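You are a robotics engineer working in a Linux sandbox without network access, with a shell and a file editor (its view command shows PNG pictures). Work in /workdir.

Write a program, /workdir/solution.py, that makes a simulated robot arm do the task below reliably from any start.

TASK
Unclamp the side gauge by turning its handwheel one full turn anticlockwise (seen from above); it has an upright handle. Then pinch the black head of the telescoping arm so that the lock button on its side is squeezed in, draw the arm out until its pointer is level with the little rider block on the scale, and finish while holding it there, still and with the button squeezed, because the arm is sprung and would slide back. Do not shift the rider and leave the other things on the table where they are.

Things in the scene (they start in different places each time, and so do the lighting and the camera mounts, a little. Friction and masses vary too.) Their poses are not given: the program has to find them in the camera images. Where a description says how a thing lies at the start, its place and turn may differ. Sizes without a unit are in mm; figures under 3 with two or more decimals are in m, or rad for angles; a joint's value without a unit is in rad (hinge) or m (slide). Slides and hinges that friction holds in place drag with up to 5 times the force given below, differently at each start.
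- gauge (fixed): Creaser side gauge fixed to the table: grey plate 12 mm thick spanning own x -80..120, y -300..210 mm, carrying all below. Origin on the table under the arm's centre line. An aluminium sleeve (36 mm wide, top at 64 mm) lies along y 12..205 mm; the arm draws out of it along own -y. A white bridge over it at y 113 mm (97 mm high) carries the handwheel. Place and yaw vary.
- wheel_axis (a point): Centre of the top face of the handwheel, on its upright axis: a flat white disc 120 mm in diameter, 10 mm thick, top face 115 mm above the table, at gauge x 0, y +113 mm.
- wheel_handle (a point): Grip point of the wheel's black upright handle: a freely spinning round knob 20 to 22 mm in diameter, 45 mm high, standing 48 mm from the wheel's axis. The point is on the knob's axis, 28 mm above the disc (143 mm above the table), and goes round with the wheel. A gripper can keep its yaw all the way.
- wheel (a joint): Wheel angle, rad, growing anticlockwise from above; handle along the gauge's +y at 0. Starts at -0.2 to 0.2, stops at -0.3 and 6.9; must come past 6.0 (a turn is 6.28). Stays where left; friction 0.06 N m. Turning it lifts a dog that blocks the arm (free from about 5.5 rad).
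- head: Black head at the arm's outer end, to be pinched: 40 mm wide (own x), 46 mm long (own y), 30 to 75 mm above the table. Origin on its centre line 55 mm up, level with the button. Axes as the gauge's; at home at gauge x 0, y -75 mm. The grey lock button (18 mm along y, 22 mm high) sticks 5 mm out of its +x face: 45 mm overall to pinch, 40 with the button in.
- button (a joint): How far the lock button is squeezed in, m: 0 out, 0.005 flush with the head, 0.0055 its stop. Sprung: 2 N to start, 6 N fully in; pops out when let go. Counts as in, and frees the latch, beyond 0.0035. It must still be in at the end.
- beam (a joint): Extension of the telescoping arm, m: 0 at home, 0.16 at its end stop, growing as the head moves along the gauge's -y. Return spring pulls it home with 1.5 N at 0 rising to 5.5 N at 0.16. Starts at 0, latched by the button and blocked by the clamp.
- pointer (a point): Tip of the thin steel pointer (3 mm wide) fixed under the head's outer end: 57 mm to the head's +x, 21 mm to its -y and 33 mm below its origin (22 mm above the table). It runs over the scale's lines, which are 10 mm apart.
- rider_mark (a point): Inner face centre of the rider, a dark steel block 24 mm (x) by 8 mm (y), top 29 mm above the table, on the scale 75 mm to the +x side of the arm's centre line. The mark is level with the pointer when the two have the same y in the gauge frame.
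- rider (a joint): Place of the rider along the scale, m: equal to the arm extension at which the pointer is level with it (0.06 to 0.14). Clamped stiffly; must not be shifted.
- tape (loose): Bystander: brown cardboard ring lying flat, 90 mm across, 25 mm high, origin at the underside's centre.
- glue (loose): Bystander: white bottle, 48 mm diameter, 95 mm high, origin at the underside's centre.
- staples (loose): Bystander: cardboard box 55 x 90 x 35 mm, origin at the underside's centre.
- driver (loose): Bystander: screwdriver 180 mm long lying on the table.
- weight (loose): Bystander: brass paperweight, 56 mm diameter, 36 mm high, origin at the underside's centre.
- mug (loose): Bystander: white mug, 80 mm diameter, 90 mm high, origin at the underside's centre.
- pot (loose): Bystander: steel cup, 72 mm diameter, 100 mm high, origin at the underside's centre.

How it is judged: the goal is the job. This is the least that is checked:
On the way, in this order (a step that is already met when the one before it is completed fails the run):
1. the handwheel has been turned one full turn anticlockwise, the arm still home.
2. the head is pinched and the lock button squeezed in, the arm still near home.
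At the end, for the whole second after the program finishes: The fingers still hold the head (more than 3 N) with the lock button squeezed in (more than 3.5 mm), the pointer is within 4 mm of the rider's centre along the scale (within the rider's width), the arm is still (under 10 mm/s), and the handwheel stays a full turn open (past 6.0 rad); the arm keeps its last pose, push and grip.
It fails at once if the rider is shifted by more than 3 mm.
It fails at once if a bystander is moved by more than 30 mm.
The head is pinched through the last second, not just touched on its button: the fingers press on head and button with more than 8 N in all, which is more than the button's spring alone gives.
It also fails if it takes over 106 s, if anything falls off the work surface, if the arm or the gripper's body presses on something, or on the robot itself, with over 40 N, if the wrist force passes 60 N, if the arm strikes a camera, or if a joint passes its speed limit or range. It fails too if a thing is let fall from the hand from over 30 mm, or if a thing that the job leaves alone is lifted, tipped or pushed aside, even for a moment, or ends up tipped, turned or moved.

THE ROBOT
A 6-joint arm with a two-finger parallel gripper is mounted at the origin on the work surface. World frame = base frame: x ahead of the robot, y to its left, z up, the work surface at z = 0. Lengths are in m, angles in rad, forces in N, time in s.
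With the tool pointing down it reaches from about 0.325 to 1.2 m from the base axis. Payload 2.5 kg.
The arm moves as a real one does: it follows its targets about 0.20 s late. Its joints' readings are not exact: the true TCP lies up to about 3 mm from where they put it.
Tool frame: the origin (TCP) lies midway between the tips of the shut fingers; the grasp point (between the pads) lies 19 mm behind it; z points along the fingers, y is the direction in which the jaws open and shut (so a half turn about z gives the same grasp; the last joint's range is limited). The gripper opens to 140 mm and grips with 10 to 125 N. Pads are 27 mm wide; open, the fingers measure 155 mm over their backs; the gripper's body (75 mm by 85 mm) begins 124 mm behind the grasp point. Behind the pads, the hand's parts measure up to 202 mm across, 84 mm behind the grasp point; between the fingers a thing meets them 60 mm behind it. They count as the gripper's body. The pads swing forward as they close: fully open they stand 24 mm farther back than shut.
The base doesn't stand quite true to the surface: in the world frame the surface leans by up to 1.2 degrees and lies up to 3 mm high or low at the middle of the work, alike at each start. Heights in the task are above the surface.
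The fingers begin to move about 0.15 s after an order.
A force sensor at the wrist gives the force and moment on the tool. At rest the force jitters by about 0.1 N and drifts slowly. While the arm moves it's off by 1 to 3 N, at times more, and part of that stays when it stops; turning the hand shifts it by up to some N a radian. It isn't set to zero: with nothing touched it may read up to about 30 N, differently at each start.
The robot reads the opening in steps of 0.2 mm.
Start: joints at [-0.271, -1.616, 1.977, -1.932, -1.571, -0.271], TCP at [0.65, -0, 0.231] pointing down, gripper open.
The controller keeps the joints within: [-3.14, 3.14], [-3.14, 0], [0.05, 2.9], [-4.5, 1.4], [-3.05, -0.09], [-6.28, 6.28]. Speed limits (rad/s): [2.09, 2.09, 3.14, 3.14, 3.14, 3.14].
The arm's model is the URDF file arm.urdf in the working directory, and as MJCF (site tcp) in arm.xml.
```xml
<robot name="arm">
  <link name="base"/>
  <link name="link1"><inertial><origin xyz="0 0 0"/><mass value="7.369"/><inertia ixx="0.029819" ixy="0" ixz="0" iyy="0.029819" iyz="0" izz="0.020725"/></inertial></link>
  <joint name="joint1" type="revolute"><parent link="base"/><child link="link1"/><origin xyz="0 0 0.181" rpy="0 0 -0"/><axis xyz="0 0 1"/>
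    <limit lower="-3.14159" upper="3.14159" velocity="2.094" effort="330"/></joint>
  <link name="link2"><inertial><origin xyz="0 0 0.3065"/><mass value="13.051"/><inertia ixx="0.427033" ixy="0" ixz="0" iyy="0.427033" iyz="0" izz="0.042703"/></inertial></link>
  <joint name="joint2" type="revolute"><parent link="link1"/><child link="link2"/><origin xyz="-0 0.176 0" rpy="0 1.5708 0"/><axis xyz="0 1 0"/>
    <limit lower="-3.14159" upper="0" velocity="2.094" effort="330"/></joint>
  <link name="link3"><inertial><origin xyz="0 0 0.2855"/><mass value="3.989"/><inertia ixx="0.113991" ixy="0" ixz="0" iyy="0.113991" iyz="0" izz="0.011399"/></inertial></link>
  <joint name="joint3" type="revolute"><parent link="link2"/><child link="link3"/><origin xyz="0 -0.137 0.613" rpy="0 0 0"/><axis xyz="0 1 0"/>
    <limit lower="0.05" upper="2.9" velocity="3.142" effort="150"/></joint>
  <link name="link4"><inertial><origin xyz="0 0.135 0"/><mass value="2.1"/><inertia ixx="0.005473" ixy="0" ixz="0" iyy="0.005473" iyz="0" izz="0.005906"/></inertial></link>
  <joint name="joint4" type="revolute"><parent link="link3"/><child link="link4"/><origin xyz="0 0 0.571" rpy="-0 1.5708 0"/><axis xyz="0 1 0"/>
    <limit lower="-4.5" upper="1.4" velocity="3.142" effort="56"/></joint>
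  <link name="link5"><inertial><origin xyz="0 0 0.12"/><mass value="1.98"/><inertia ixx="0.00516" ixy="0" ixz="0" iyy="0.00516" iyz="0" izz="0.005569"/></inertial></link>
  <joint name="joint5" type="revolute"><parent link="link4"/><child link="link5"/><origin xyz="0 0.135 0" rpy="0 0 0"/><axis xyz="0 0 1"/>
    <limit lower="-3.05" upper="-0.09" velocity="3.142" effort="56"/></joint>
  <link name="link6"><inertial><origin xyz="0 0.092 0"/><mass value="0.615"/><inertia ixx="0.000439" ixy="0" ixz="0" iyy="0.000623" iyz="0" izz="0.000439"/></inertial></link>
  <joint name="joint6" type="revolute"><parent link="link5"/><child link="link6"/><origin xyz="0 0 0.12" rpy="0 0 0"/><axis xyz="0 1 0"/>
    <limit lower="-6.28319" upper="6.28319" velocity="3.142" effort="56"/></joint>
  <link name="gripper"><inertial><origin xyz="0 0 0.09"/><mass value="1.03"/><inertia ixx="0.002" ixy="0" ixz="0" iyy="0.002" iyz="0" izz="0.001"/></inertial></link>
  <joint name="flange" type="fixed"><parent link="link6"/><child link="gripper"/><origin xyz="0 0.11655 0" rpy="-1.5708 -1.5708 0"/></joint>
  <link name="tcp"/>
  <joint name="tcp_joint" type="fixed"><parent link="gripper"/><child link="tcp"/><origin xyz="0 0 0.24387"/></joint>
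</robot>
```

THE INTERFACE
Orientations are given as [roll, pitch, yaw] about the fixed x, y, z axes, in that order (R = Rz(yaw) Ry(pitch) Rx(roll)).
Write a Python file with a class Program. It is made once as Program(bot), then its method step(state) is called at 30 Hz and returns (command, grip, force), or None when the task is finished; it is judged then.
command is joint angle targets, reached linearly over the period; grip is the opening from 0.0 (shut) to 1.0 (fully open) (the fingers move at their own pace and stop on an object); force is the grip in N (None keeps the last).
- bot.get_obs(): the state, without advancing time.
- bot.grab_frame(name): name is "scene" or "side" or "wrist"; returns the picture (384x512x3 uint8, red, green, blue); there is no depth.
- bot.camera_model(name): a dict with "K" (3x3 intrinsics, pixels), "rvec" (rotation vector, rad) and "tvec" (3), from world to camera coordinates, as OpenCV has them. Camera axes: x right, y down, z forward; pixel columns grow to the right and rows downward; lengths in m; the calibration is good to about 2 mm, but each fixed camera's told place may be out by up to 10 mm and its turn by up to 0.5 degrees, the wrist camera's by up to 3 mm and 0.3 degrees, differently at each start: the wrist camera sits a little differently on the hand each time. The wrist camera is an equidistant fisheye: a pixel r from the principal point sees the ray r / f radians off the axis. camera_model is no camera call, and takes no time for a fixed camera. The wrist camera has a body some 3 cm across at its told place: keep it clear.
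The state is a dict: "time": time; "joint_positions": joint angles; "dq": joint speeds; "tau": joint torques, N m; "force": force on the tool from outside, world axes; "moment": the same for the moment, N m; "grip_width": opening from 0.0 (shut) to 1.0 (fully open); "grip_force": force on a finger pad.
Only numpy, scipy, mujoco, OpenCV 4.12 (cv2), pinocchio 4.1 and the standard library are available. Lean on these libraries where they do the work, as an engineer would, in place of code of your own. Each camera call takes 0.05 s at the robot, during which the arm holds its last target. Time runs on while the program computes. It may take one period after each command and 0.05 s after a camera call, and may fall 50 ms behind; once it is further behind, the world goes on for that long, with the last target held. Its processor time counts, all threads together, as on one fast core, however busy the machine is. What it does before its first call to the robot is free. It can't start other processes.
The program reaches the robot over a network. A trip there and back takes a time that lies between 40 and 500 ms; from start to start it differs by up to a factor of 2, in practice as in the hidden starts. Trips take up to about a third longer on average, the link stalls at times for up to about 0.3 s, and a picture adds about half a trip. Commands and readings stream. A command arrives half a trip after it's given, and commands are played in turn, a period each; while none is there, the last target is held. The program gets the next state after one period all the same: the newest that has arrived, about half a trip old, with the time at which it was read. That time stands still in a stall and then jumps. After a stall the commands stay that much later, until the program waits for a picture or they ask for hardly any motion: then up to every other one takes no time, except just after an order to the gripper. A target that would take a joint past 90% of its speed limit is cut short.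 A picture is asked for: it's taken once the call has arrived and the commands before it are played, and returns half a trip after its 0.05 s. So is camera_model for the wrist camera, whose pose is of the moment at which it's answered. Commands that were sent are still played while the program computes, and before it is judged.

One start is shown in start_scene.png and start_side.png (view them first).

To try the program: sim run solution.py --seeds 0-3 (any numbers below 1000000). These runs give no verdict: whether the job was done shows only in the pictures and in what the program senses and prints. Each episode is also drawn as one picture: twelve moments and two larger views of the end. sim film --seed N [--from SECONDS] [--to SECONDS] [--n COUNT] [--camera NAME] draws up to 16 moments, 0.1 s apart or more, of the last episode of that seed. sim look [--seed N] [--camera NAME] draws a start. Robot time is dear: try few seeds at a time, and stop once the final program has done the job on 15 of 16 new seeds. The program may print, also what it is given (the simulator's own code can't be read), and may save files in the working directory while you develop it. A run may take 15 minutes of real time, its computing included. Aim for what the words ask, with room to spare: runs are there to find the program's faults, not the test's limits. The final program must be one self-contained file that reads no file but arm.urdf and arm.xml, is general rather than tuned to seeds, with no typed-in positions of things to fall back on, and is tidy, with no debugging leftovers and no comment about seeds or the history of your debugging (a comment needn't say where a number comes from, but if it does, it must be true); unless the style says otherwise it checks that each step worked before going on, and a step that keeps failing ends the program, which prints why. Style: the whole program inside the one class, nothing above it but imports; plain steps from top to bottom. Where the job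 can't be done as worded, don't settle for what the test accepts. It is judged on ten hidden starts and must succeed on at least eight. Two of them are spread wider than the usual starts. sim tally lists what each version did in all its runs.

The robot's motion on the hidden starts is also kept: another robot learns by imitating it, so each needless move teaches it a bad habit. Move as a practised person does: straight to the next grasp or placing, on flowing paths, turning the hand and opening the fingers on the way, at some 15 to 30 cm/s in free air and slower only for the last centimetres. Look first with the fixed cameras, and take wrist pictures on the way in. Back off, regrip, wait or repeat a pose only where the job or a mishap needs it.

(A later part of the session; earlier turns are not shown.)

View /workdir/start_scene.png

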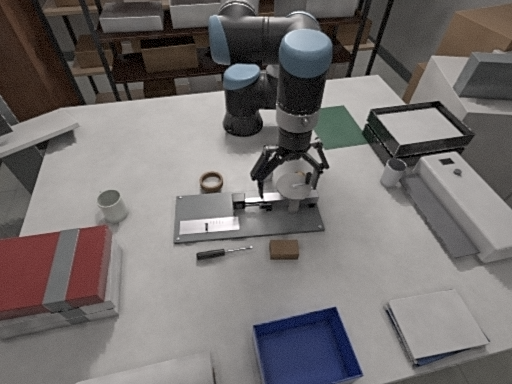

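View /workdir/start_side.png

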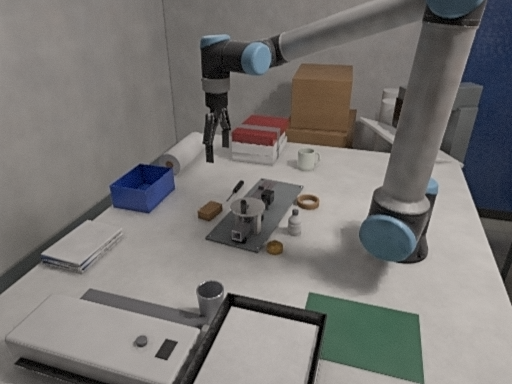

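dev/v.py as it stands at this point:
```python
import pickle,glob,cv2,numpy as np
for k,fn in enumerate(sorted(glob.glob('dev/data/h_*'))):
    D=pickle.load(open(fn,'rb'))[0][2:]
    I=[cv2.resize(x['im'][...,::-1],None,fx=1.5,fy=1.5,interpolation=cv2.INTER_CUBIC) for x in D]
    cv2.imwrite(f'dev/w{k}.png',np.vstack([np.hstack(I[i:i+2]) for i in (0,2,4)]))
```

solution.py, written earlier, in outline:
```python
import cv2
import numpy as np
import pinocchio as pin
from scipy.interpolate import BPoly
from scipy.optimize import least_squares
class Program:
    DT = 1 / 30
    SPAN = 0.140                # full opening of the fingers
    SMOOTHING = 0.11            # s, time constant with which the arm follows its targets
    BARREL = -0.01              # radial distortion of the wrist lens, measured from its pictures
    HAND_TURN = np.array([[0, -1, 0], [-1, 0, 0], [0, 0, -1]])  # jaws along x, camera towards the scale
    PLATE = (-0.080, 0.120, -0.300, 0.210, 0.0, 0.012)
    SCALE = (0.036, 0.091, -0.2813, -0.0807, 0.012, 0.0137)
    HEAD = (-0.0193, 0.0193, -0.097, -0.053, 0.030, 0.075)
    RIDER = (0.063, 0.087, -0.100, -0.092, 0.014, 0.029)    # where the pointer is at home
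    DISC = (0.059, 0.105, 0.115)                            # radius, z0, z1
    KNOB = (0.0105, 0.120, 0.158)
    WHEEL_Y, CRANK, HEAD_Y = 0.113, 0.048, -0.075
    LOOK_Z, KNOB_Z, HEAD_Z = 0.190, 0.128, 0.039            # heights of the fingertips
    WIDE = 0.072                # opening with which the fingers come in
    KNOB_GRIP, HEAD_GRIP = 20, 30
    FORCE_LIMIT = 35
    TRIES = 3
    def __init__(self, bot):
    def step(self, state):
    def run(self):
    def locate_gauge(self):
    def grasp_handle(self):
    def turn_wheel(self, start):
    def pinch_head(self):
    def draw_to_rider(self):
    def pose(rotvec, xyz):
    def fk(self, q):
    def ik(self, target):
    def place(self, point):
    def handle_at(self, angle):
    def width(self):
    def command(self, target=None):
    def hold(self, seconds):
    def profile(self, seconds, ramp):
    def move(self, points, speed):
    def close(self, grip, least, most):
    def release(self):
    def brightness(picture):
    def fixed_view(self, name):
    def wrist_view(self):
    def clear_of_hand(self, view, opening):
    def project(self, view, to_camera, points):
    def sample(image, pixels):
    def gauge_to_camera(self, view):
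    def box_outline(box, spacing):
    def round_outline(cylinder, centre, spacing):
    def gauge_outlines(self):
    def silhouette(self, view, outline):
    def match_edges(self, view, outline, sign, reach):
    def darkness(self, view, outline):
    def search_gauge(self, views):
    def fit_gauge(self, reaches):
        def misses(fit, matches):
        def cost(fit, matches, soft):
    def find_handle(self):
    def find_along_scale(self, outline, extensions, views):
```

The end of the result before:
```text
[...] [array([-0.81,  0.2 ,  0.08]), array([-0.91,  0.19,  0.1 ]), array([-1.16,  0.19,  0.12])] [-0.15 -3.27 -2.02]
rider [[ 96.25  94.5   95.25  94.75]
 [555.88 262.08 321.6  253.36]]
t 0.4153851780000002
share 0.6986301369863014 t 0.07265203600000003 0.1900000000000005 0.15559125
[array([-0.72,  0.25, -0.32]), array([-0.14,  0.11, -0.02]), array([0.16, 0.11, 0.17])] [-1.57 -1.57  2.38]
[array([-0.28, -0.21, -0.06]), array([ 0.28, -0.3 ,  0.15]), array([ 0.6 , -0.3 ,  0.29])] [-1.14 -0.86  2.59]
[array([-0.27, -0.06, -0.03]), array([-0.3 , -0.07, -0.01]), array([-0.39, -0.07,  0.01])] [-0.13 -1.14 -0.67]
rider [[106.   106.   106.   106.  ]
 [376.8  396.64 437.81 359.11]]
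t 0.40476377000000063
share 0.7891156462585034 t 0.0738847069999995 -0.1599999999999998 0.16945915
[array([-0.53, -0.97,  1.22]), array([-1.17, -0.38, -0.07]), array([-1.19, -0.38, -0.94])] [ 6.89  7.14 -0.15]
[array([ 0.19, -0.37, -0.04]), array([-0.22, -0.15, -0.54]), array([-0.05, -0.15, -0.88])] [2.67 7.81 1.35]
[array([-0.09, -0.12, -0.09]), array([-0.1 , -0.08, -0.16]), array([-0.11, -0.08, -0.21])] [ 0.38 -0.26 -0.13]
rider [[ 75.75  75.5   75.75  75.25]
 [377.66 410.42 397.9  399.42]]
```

```bash
cd /workdir; cat > dev/wrap.py <<'E'


class Tap:
    def __init__(s,b): s.b=b;s.D=[];s.cm={}
    def get_obs(s): return s.b.get_obs()
    def camera_model(s,n): s.cm[n]=s.b.camera_model(n);return s.cm[n]
    def grab_frame(s,n):
        im=s.b.grab_frame(n);o=s.b.get_obs();s.D.append(dict(name=n,im=im,q=np.array(o['joint_positions']),w=o['grip_width']*.14,dq=o['dq'],t=o['time']));return im
Base=Program
class Program(Base):
    def __init__(s,b): super().__init__(Tap(b));s.log=[]
    def step(s,st):
        c=super().step(st)
        g=s.steps;names=[]
        while g is not None and hasattr(g,'gi_code'): names.append(g.gi_code.co_name);g=g.gi_yieldfrom
        if c: s.log.append((st,c,'/'.join(names[1:]),s.q,s.gauge))
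        else:
            import pickle,time
            for d in s.bot.D: d['cm']=s.bot.cm[d['name']]
            fn='/workdir/dev/data/r_%d.pkl'%time.time_ns();print(fn)
            pickle.dump((s.bot.D,s.log),open(fn,'wb'))
        return c
E
cat > dev/show.py <<'E'
import sys,pickle,glob,time;sys.path.insert(0,'.')
from solution import *
np.set_printoptions(precision=1,suppress=True,linewidth=170,floatmode='fixed')
p=Program(None)
for fn in sorted(glob.glob('dev/data/r_*'))[-int(sys.argv[1]):]:
    D,L=pickle.load(open(fn,'rb'));print(fn);f0=[l for l in L if 'close' in l[2]][0][0]['force']
    for s,c,n,q,G in L[55::int(sys.argv[2])]:
        Gi=np.linalg.inv(G);print('%.2f'%s['time'],n,(Gi@p.fk(q))[:3,3]*1e3,(Gi@p.fk(s['joint_positions']))[:3,3]*1e3,'F',Gi[:3,:3]@(s['force']-f0),'w %.1f g %.1f'%(s['grip_width']*140,s['grip_force']))
E
cat solution.py dev/wrap.py > dev/logged.py; sim run dev/logged.py --seeds 4-5; python dev/show.py 2 4
```

```text
seed 4: ran (16.95 s, 0.54 s of it while the program computed)
  peaks (forces smoothed over 0.04 s; joint_speed as a share of its limit): {'wrist_N': 20.8, 'joint_speed': 0.53}
  printed:
    /workdir/dev/data/r_1799217621493205064.pkl
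seed 5: ran (16.31 s, 0.57 s of it while the program computed)
  peaks (forces smoothed over 0.04 s; joint_speed as a share of its limit): {'wrist_N': 28.31, 'joint_speed': 0.54}
  printed:
    /workdir/dev/data/r_1799217623035075286.pkl
seed 4 drawn, picture: /workdir/pics/film_10_4.png
seed 5 drawn, picture: /workdir/pics/film_10_5.png
2 run
dev/data/r_1799217621493205064.pkl
3.70 grasp_handle/hold [ -0.0 161.0 190.0] [  1.9 157.4 191.4] F [ 0.8  0.2 -0.0] w 72.1 g 0.0
4.46 grasp_handle/move [ -0.8 161.8 188.8] [ -0.8 161.8 189.2] F [ 1.6 -0.3 -0.3] w 72.1 g 0.0
4.54 grasp_handle/move [ -1.4 161.7 184.6] [ -0.8 161.8 189.2] F [ 1.5 -0.3 -0.2] w 72.1 g 0.0
4.71 grasp_handle/move [ -2.9 161.4 174.0] [ -0.8 161.8 189.2] F [ 1.7 -0.2 -0.1] w 72.1 g 0.0
4.85 grasp_handle/move [ -5.2 160.9 158.6] [ -0.8 161.8 188.6] F [ 1.9 -0.0  0.8] w 60.0 g 0.0
4.99 grasp_handle/move [ -7.4 160.5 143.2] [ -1.4 161.7 184.0] F [ 1.6 -0.3  0.2] w 44.9 g 0.0
5.12 grasp_handle/move [ -8.9 160.2 132.6] [ -2.7 161.4 174.4] F [ 1.8 -0.4 -0.5] w 44.9 g 0.0
5.26 grasp_handle/move [ -9.5 160.1 128.4] [ -5.2 160.9 157.9] F [ 2.9 -0.7 -0.1] w 44.9 g 0.0
5.38 grasp_handle/close [ -9.5 160.0 128.0] [ -7.3 160.5 144.4] F [0.0 0.0 0.0] w 44.9 g 0.0
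5.53 grasp_handle/close [ -9.5 160.0 128.0] [ -9.1 160.1 132.1] F [ 1.4 -0.3 -1.9] w 44.9 g 0.0
5.64 grasp_handle/close [ -9.5 160.0 128.0] [ -9.8 160.0 127.9] F [ 1.5  0.5 -0.6] w 44.9 g 0.0
5.78 grasp_handle/close [ -9.5 160.0 128.0] [ -9.7 160.0 127.4] F [ 1.5 -0.1 -0.1] w 44.9 g 0.0
5.90 grasp_handle/close [ -9.5 160.0 128.0] [ -9.6 160.0 127.8] F [ 1.5 -0.4 -0.1] w 31.0 g 0.0
6.03 turn_wheel [ -9.5 160.0 128.0] [ -9.3 160.1 128.1] F [ 2.7 -0.2  0.7] w 20.6 g 21.7
6.12 turn_wheel [-10.5 159.8 128.0] [ -9.3 160.1 128.1] F [ 2.4 -0.1  0.3] w 20.6 g 21.7
6.32 turn_wheel [-14.6 158.7 128.0] [ -9.3 160.1 128.2] F [ 2.7 -0.2  0.3] w 20.6 g 21.7
6.42 turn_wheel [-22.5 155.4 128.0] [ -9.3 160.1 128.1] F [ 2.6 -0.2 -0.1] w 20.6 g 21.7
6.59 turn_wheel [-32.1 148.7 128.0] [-10.6 159.7 128.2] F [ 2.8 -0.2 -0.0] w 20.6 g 21.6
6.68 turn_wheel [-40.4 138.9 128.0] [-13.4 159.0 128.2] F [ 3.5 -0.7 -0.1] w 20.6 g 21.6
6.82 turn_wheel [-45.8 127.4 128.0] [-20.7 156.0 128.2] F [ 4.5 -0.4 -1.4] w 20.6 g 21.6
6.99 turn_wheel [-48.0 114.8 128.0] [-33.4 147.0 128.2] F [ 9.1 -2.4 -3.0] w 20.6 g 21.3
7.10 turn_wheel [-46.7 102.1 128.0] [-40.0 138.8 128.2] F [ 9.9 -3.7 -6.2] w 20.6 g 21.2
7.26 turn_wheel [-42.2  90.2 128.0] [-45.9 124.9 128.3] F [14.0 -1.0 -8.6] w 20.6 g 21.1
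7.38 turn_wheel [-34.7  79.8 128.0] [-47.4 113.3 128.4] F [ 16.7   1.0 -11.5] w 20.6 g 20.9
7.52 turn_wheel [-24.7  71.9 128.0] [-45.9 101.2 128.3] F [ 16.4   5.2 -12.3] w 20.6 g 20.9
7.64 turn_wheel [-13.0  66.8 128.0] [-41.7  90.4 128.3] F [14.1 10.4 -9.7] w 20.6 g 21.0
7.78 turn_wheel [ -0.4  65.0 128.0] [-33.8  79.7 128.2] F [10.5 10.1 -6.1] w 20.6 g 21.4
7.92 turn_wheel [ 12.3  66.6 128.0] [-24.0  71.9 128.1] F [ 5.6 11.7 -3.2] w 20.6 g 21.7
8.04 turn_wheel [ 24.1  71.5 128.0] [-13.1  67.1 128.0] F [ 1.8  7.7 -0.4] w 20.6 g 21.9
8.18 turn_wheel [ 34.2  79.3 128.0] [ -0.5  65.1 127.9] F [-0.3  2.8  1.0] w 20.6 g 22.1
8.32 turn_wheel [ 41.8  89.5 128.0] [ 13.7  66.9 127.9] F [-1.1  1.5  1.1] w 20.6 g 22.1
8.45 turn_wheel [ 46.6 101.3 128.0] [ 24.8  71.6 127.9] F [-1.2 -2.6  0.2] w 20.6 g 22.0
8.59 turn_wheel [ 48.0 114.0 128.0] [ 35.5  80.0 127.9] F [ 2.5 -5.9 -3.4] w 20.6 g 21.8
8.72 turn_wheel [ 46.0 126.6 128.0] [ 43.1  90.4 128.0] F [ 5.9 -4.7 -4.4] w 20.6 g 21.6
8.86 turn_wheel [ 40.8 138.3 128.0] [ 47.6 102.5 128.0] F [ 8.7 -4.4 -6.7] w 20.6 g 21.4
8.96 turn_wheel [ 32.7 148.1 128.0] [ 48.8 112.1 128.0] F [12.2 -1.9 -7.9] w 20.6 g 21.2
9.05 turn_wheel [ 22.3 155.5 128.0] [ 48.2 121.1 128.0] F [10.6 -1.0 -7.8] w 20.6 g 21.2
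9.25 turn_wheel [ 10.4 159.9 128.0] [ 41.1 139.2 128.0] F [11.0  2.0 -7.8] w 20.6 g 21.3
9.36 turn_wheel [ -0.7 161.0 128.0] [ 34.4 147.4 128.0] F [ 8.6  3.2 -4.3] w 20.6 g 21.5
9.53 turn_wheel [ -8.2 160.3 128.0] [ 21.2 156.7 128.1] F [ 5.8  1.9 -1.9] w 20.6 g 21.8
9.63 turn_wheel [-11.4 159.6 128.0] [ 11.3 160.1 128.0] F [ 4.5  1.2 -0.8] w 20.6 g 21.9
9.77 turn_wheel [-11.9 159.5 128.0] [ -0.1 161.3 128.1] F [ 2.9 -1.3  0.1] w 20.6 g 21.9
9.93 turn_wheel/release/hold [-11.9 159.5 128.0] [ -9.0 160.2 128.1] F [ 3.2 -2.1  0.6] w 20.6 g 22.0
10.06 turn_wheel/release/hold [-11.9 159.5 128.0] [-11.6 159.5 128.2] F [ 2.7 -1.6 -0.0] w 20.6 g 22.0
10.17 turn_wheel/release/hold [-11.9 159.5 128.0] [-11.8 159.4 128.2] F [ 2.8 -1.1  0.3] w 20.6 g 22.0
10.31 pinch_head/move [-11.8 158.8 128.2] [-11.8 159.4 128.1] F [ 1.6 -1.2  1.6] w 20.6 g 22.1
10.43 pinch_head/move [-11.0 151.7 130.6] [-11.9 159.5 128.0] F [ 1.4 -0.1 -0.3] w 42.9 g 0.0
10.52 pinch_head/move [ -9.3 133.3 136.1] [-11.9 159.5 128.0] F [ 1.2 -0.3 -0.1] w 65.9 g 0.0
10.71 pinch_head/move [ -7.0 106.1 142.6] [-11.8 158.7 128.2] F [ 1.5  0.3 -0.5] w 71.9 g 0.0
10.86 pinch_head/move [ -5.0  77.0 147.4] [-11.0 149.6 131.1] F [ 1.2  1.1 -0.8] w 71.9 g 0.0
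10.99 pinch_head/move [ -3.4  47.5 149.4] [ -9.0 129.4 137.0] F [ 1.6  2.6 -0.8] w 71.9 g 0.0
11.12 pinch_head/move [ -2.1  17.9 147.8] [ -6.8 103.0 143.3] F [ 0.5 -0.7  1.2] w 71.9 g 0.0
11.24 pinch_head/move [ -1.1 -10.9 141.0] [ -4.9  75.1 147.8] F [ 0.3 -0.8  0.4] w 71.9 g 0.0
11.39 pinch_head/move [ -0.5 -37.1 127.4] [ -3.1  41.6 149.8] F [ 0.0 -0.0 -1.0] w 71.9 g 0.0
11.52 pinch_head/move [ -0.1 -57.5 106.1] [ -1.9  13.9 147.7] F [ 1.8  0.6 -1.5] w 71.9 g 0.0
11.63 pinch_head/move [ -0.0 -69.7  79.5] [ -1.1 -11.1 141.7] F [ 2.1 -1.7 -1.6] w 71.9 g 0.0
11.78 pinch_head/move [ -0.0 -74.2  55.5] [ -0.4 -37.2 128.7] F [ 2.1 -0.4 -0.3] w 71.9 g 0.0
11.88 pinch_head/move [ -0.0 -75.0  42.2] [ -0.0 -54.2 112.6] F [-1.1 -2.2  2.4] w 71.9 g 0.0
12.06 pinch_head/move [ -0.0 -75.0  39.0] [ -0.0 -71.2  78.1] F [ 0.4 -1.5 -0.2] w 71.9 g 0.0
12.18 pinch_head/close [ -0.0 -75.0  39.0] [ -0.4 -75.0  55.0] F [ 1.2  0.0 -0.1] w 71.9 g 0.0
12.30 pinch_head/close [ -0.0 -75.0  39.0] [ -0.5 -75.4  42.0] F [ 0.6 -0.9 -2.0] w 71.9 g 0.0
12.45 pinch_head/close [ -0.0 -75.0  39.0] [ -0.3 -75.1  37.6] F [ 1.3 -0.2 -0.5] w 71.9 g 0.0
12.56 pinch_head/close [ -0.0 -75.0  39.0] [ -0.1 -75.0  38.2] F [ 1.4 -0.2 -0.2] w 71.9 g 0.0
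12.66 pinch_head/close [ -0.0 -75.0  39.0] [ -0.0 -75.0  38.7] F [ 1.4  0.1 -0.1] w 51.8 g 0.0
12.83 draw_to_rider/move [ -0.0 -75.0  39.0] [  0.2 -75.1  39.3] F [-2.4  0.4  9.6] w 39.2 g 29.6
13.40 draw_to_rider/move [ -0.0 -76.4  39.0] [  0.2 -75.1  39.3] F [-2.2  0.1  9.0] w 39.2 g 29.6
13.53 draw_to_rider/move [ -0.0 -82.3  39.0] [  0.2 -75.1  39.3] F [-2.4  0.3  8.7] w 39.2 g 29.6
13.68 draw_to_rider/move [ -0.0 -93.2  39.0] [  0.2 -75.3  39.3] F [-2.4  2.3  9.3] w 39.2 g 29.5
13.81 draw_to_rider/move [  -0.0 -106.3   39.0] [  0.2 -77.5  39.3] F [-1.5  2.1  8.5] w 39.2 g 29.6
13.95 draw_to_rider/move [  -0.0 -119.5   39.0] [  0.2 -83.4  39.3] F [-1.8  2.6  8.5] w 39.2 g 29.7
14.08 draw_to_rider/move [  -0.0 -132.7   39.0] [  0.2 -92.7  39.3] F [-1.2  5.0  8.4] w 39.2 g 29.7
14.19 draw_to_rider/move [  -0.0 -145.9   39.0] [   0.2 -103.0   39.3] F [-2.1  3.0  9.7] w 39.2 g 29.7
14.32 draw_to_rider/move [  -0.0 -159.1   39.0] [   0.1 -116.3   39.3] F [-3.1  2.7  8.8] w 39.2 g 29.8
14.42 draw_to_rider/move [  -0.0 -170.8   39.0] [   0.1 -125.3   39.3] F [-1.9  3.2 10.3] w 39.2 g 29.8
14.62 draw_to_rider/move [  -0.0 -178.1   39.0] [   0.1 -145.1   39.3] F [-3.4  4.0 11.6] w 39.2 g 29.9
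14.73 draw_to_rider/move [  -0.0 -180.4   39.0] [   0.1 -156.6   39.2] F [-3.8  4.3 10.0] w 39.2 g 29.9
14.87 draw_to_rider/hold [  -0.0 -180.5   39.0] [   0.0 -169.0   39.2] F [-3.1  4.2 10.3] w 39.2 g 30.0
15.02 draw_to_rider/hold [  -0.0 -180.5   39.0] [   0.0 -178.1   39.2] F [-4.6  3.3 11.0] w 39.2 g 30.0
dev/data/r_1799217623035075286.pkl
3.61 grasp_handle/move [ -0.5 162.6 187.8] [  1.1 160.7 188.4] F [-1.9 -0.2  0.6] w 72.1 g 0.0
4.27 grasp_handle/move [ -0.5 162.5 186.1] [ -0.5 162.6 187.8] F [-0.5 -1.7  0.4] w 72.1 g 0.0
4.40 grasp_handle/move [ -0.6 162.3 178.9] [ -0.5 162.6 187.8] F [-0.3 -1.7  0.8] w 72.1 g 0.0
4.53 grasp_handle/move [ -0.8 162.0 165.8] [ -0.4 162.6 187.5] F [-0.8 -1.8  1.2] w 60.0 g 0.0
4.67 grasp_handle/move [ -1.1 161.6 150.0] [ -0.4 162.4 182.8] F [ 0.2 -1.1  0.7] w 44.9 g 0.0
4.79 grasp_handle/move [ -1.3 161.2 136.9] [ -0.5 162.2 173.5] F [-1.6 -2.0  0.4] w 44.9 g 0.0
4.93 grasp_handle/move [ -1.4 161.0 129.7] [ -1.0 161.8 157.2] F [-1.6 -0.6  0.2] w 44.9 g 0.0
5.05 grasp_handle/move [ -1.4 161.0 128.0] [ -1.2 161.4 143.6] F [-1.1  0.0 -0.5] w 44.9 g 0.0
5.14 grasp_handle/close [ -1.4 161.0 128.0] [ -1.5 161.2 135.2] F [ 0.6 -0.9  0.7] w 44.9 g 0.0
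5.33 grasp_handle/close [ -1.4 161.0 128.0] [ -1.6 160.9 127.5] F [-0.1 -1.4 -0.4] w 44.9 g 0.0
5.43 grasp_handle/close [ -1.4 161.0 128.0] [ -1.5 161.0 127.3] F [-0.1 -1.5  0.4] w 44.9 g 0.0
5.60 grasp_handle/close [ -1.4 161.0 128.0] [ -1.4 161.0 127.8] F [ 0.2 -1.7  0.1] w 28.8 g 0.0
5.73 turn_wheel [ -1.4 161.0 128.0] [ -1.2 161.0 128.2] F [ 0.6 -1.6  1.6] w 20.8 g 21.7
5.86 turn_wheel [ -2.4 160.9 128.0] [ -1.2 161.0 128.2] F [ 0.8 -1.8  1.6] w 20.8 g 21.7
6.01 turn_wheel [ -6.6 160.5 128.0] [ -1.2 161.0 128.2] F [ 1.0 -1.7  1.1] w 20.8 g 21.7
6.12 turn_wheel [-15.0 158.6 128.0] [ -1.3 161.0 128.2] F [ 1.3 -1.7  0.9] w 20.8 g 21.6
6.27 turn_wheel [-25.6 153.6 128.0] [ -2.9 160.9 128.2] F [ 1.4 -1.0  0.4] w 20.8 g 21.6
6.40 turn_wheel [-35.4 145.4 128.0] [ -8.1 160.1 128.2] F [ 2.2 -3.1  0.5] w 20.8 g 21.6
6.53 turn_wheel [-42.7 134.9 128.0] [-17.0 157.5 128.2] F [ 4.2 -5.1 -1.4] w 20.8 g 21.6
6.67 turn_wheel [-47.0 122.9 128.0] [-27.7 151.6 128.3] F [ 8.2 -6.2 -1.8] w 20.8 g 21.4
6.81 turn_wheel [-47.9 110.2 128.0] [-37.4 142.0 128.3] F [10.9 -7.4 -6.6] w 20.8 g 21.2
6.93 turn_wheel [-45.5  97.6 128.0] [-43.3 131.7 128.5] F [ 15.6  -5.6 -11.0] w 20.8 g 21.2
7.07 turn_wheel [-39.8  86.2 128.0] [-46.6 119.5 128.5] F [ 18.0  -2.3 -11.8] w 20.8 g 21.1
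7.19 turn_wheel [-31.3  76.7 128.0] [-46.8 107.8 128.5] F [ 18.3   3.2 -12.0] w 20.8 g 21.0
7.33 turn_wheel [-20.7  69.7 128.0] [-43.5  94.9 128.5] F [ 16.7   8.1 -11.3] w 20.8 g 21.1
7.47 turn_wheel [ -8.5  65.8 128.0] [-37.3  84.1 128.3] F [13.9 10.3 -8.4] w 20.8 g 21.2
7.59 turn_wheel [  4.2  65.2 128.0] [-29.2  75.7 128.2] F [ 7.7 10.3 -4.7] w 20.8 g 21.5
7.74 turn_wheel [ 16.7  68.0 128.0] [-17.0  68.5 128.0] F [ 1.2  8.4 -0.8] w 20.8 g 21.8
7.83 turn_wheel [ 28.0  74.0 128.0] [ -9.4  66.1 127.9] F [-1.0  4.9  0.4] w 20.8 g 21.9
7.99 turn_wheel [ 37.2  82.7 128.0] [  6.5  65.3 127.8] F [-1.8 -0.4  0.7] w 20.8 g 21.9
8.10 turn_wheel [ 43.9  93.6 128.0] [ 16.6  67.6 127.8] F [-1.7 -4.6 -0.6] w 20.8 g 21.8
8.26 turn_wheel [ 47.5 105.9 128.0] [ 30.0  74.8 127.8] F [ 3.2 -7.7 -5.0] w 20.8 g 21.4
8.39 turn_wheel [ 47.7 118.6 128.0] [ 38.9  83.4 127.8] F [ 6.6 -9.1 -9.4] w 20.8 g 21.1
8.53 turn_wheel [ 44.5 131.0 128.0] [ 44.7  92.7 127.9] F [ 8.6 -8.1 -9.6] w 20.8 g 21.1
8.67 turn_wheel [ 38.2 142.1 128.0] [ 48.3 104.1 127.9] F [ 15.0  -5.9 -13.7] w 20.8 g 20.8
8.80 turn_wheel [ 29.2 151.1 128.0] [ 48.9 117.0 128.0] F [ 16.8  -1.2 -14.4] w 20.8 g 20.8
8.93 turn_wheel [ 18.2 157.4 128.0] [ 46.4 129.0 128.0] F [ 15.6   2.2 -12.5] w 20.8 g 20.9
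9.04 turn_wheel [  7.4 160.4 128.0] [ 41.3 139.3 128.0] F [11.4  4.6 -9.8] w 20.8 g 21.1
9.19 turn_wheel [ -0.1 161.0 128.0] [ 31.6 150.2 128.1] F [ 6.5  3.6 -4.4] w 20.8 g 21.5
9.28 turn_wheel [ -3.3 160.9 128.0] [ 24.3 155.2 128.1] F [ 3.3  2.0 -1.9] w 20.8 g 21.7
9.44 turn_wheel [ -3.8 160.8 128.0] [ 10.7 160.2 128.1] F [ 0.9 -0.7  1.2] w 20.8 g 21.9
9.60 turn_wheel/release/hold [ -3.8 160.8 128.0] [  0.6 161.2 128.2] F [ 1.1 -4.1  3.1] w 20.8 g 22.0
9.72 turn_wheel/release/hold [ -3.8 160.8 128.0] [ -3.0 160.9 128.2] F [ 1.7 -2.8  2.2] w 20.8 g 22.0
9.88 turn_wheel/release/hold [ -3.8 160.8 128.0] [ -3.8 160.8 128.2] F [ 0.8 -2.4  2.4] w 20.8 g 22.0
9.97 pinch_head/move [ -3.8 160.2 128.2] [ -3.7 160.8 128.2] F [-0.7 -2.3  3.8] w 20.8 g 22.2
10.13 pinch_head/move [ -3.6 153.1 130.5] [ -3.9 160.9 128.0] F [ 0.0 -1.2  0.7] w 57.7 g 0.0
10.26 pinch_head/move [ -3.0 135.0 135.9] [ -3.8 160.8 128.0] F [-0.1 -1.3  0.3] w 71.9 g 0.0
10.40 pinch_head/move [ -2.3 108.4 142.3] [ -3.8 158.5 128.7] F [-0.9 -0.7  0.4] w 71.9 g 0.0
10.51 pinch_head/move [ -1.7  79.8 147.1] [ -3.6 150.9 131.1] F [-1.2 -0.1  0.4] w 71.9 g 0.0
10.67 pinch_head/move [ -1.1  50.9 149.4] [ -2.9 126.3 138.1] F [-0.5  0.8  0.1] w 71.9 g 0.0
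10.80 pinch_head/move [ -0.7  21.9 148.2] [ -2.1  98.0 144.4] F [ 1.1 -0.6  0.2] w 71.9 g 0.0
10.93 pinch_head/move [ -0.4  -6.5 142.4] [ -1.5  70.7 148.4] F [-1.5 -0.9  1.2] w 71.9 g 0.0
11.07 pinch_head/move [ -0.2 -32.8 130.3] [ -1.0  39.7 149.7] F [1.2 0.3 1.8] w 71.9 g 0.0
11.21 pinch_head/move [ -0.1 -54.1 110.8] [ -0.6   9.0 146.8] F [ 0.2 -1.6  0.0] w 71.9 g 0.0
11.33 pinch_head/move [ -0.0 -67.8  85.4] [ -0.2 -17.2 139.3] F [-0.0 -2.3  1.1] w 71.9 g 0.0
11.44 pinch_head/move [ -0.0 -73.7  60.2] [ -0.1 -37.8 127.8] F [-0.8 -1.9  1.3] w 71.9 g 0.0
11.58 pinch_head/move [ -0.0 -74.9  44.3] [  0.1 -59.1 105.5] F [ 0.5 -0.4  0.9] w 71.9 g 0.0
11.72 pinch_head/move [ -0.0 -75.0  39.2] [ -0.0 -71.3  77.3] F [-1.0 -2.3  0.1] w 71.9 g 0.0
11.81 pinch_head/close [ -0.0 -75.0  39.0] [ -0.3 -74.3  61.4] F [-1.5 -2.7 -0.4] w 71.9 g 0.0
12.01 pinch_head/close [ -0.0 -75.0  39.0] [ -0.5 -75.2  39.7] F [-0.2 -1.2 -0.2] w 71.9 g 0.0
12.13 pinch_head/close [ -0.0 -75.0  39.0] [ -0.3 -75.0  37.9] F [ 0.1 -1.4  0.4] w 71.9 g 0.0
12.24 pinch_head/close [ -0.0 -75.0  39.0] [ -0.0 -75.0  38.5] F [-0.2 -1.4  0.8] w 67.9 g 0.0
12.40 pinch_head/close [ -0.0 -75.0  39.0] [  1.2 -75.2  39.6] F [14.4 -0.3 -6.3] w 38.9 g 33.3
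12.90 draw_to_rider/move [ -0.0 -75.3  39.0] [  1.2 -75.1  39.6] F [15.1 -0.3 -6.4] w 38.9 g 33.6
13.05 draw_to_rider/move [ -0.0 -78.8  39.0] [  1.2 -75.1  39.6] F [15.3 -0.3 -6.4] w 38.9 g 33.6
13.18 draw_to_rider/move [ -0.0 -87.5  39.0] [  1.2 -75.2  39.6] F [15.2 -0.3 -6.4] w 38.9 g 33.6
13.30 draw_to_rider/move [  -0.0 -100.2   39.0] [  1.2 -76.1  39.6] F [15.3  1.4 -6.5] w 38.9 g 33.6
13.45 draw_to_rider/move [  -0.0 -113.6   39.0] [  1.2 -82.2  39.6] F [16.9  2.1 -6.8] w 38.9 g 33.5
13.56 draw_to_rider/move [  -0.0 -127.0   39.0] [  1.2 -90.9  39.5] F [16.6  1.3 -6.3] w 38.9 g 33.5
13.71 draw_to_rider/move [  -0.0 -140.5   39.0] [   1.2 -105.5   39.5] F [ 18.3   1.8 -10.7] w 38.9 g 33.4
13.82 draw_to_rider/move [  -0.0 -153.6   39.0] [   1.2 -117.1   39.5] F [ 19.9   1.8 -11.4] w 38.9 g 33.3
13.97 draw_to_rider/move [  -0.0 -163.6   39.0] [   1.3 -131.3   39.5] F [ 21.4   2.3 -11.5] w 38.9 g 33.3
14.10 draw_to_rider/move [  -0.0 -168.3   39.0] [   1.3 -144.7   39.4] F [ 20.4   3.8 -13.1] w 38.9 g 33.3
14.18 draw_to_rider/move [  -0.0 -169.0   39.0] [   1.3 -152.8   39.4] F [ 21.6   4.0 -12.9] w 38.9 g 33.3
14.38 draw_to_rider/hold [  -0.0 -169.0   39.0] [   1.3 -166.2   39.4] F [ 23.0   1.9 -14.8] w 38.9 g 33.3
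14.51 draw_to_rider/hold [  -0.0 -169.0   39.0] [   1.3 -168.9   39.4] F [ 22.6   2.6 -14.1] w 38.9 g 33.3
```

View /workdir/pics/film_10_5.png

```bash
cd /workdir; cat > dev/v.py <<'E'
import pickle,glob,cv2,numpy as np,sys
R=[]
for k,fn in enumerate(sorted(glob.glob('dev/data/r_*'))[-int(sys.argv[1]):]):
    D=pickle.load(open(fn,'rb'))[0][-2:]
    R.append(np.hstack([cv2.resize(x['im'][:330,90:350,::-1],None,fx=3,fy=3,interpolation=cv2.INTER_CUBIC) for x in D]))
cv2.imwrite('dev/o.png',np.vstack(R))
E
python dev/v.py 2
```

View /workdir/dev/o.png

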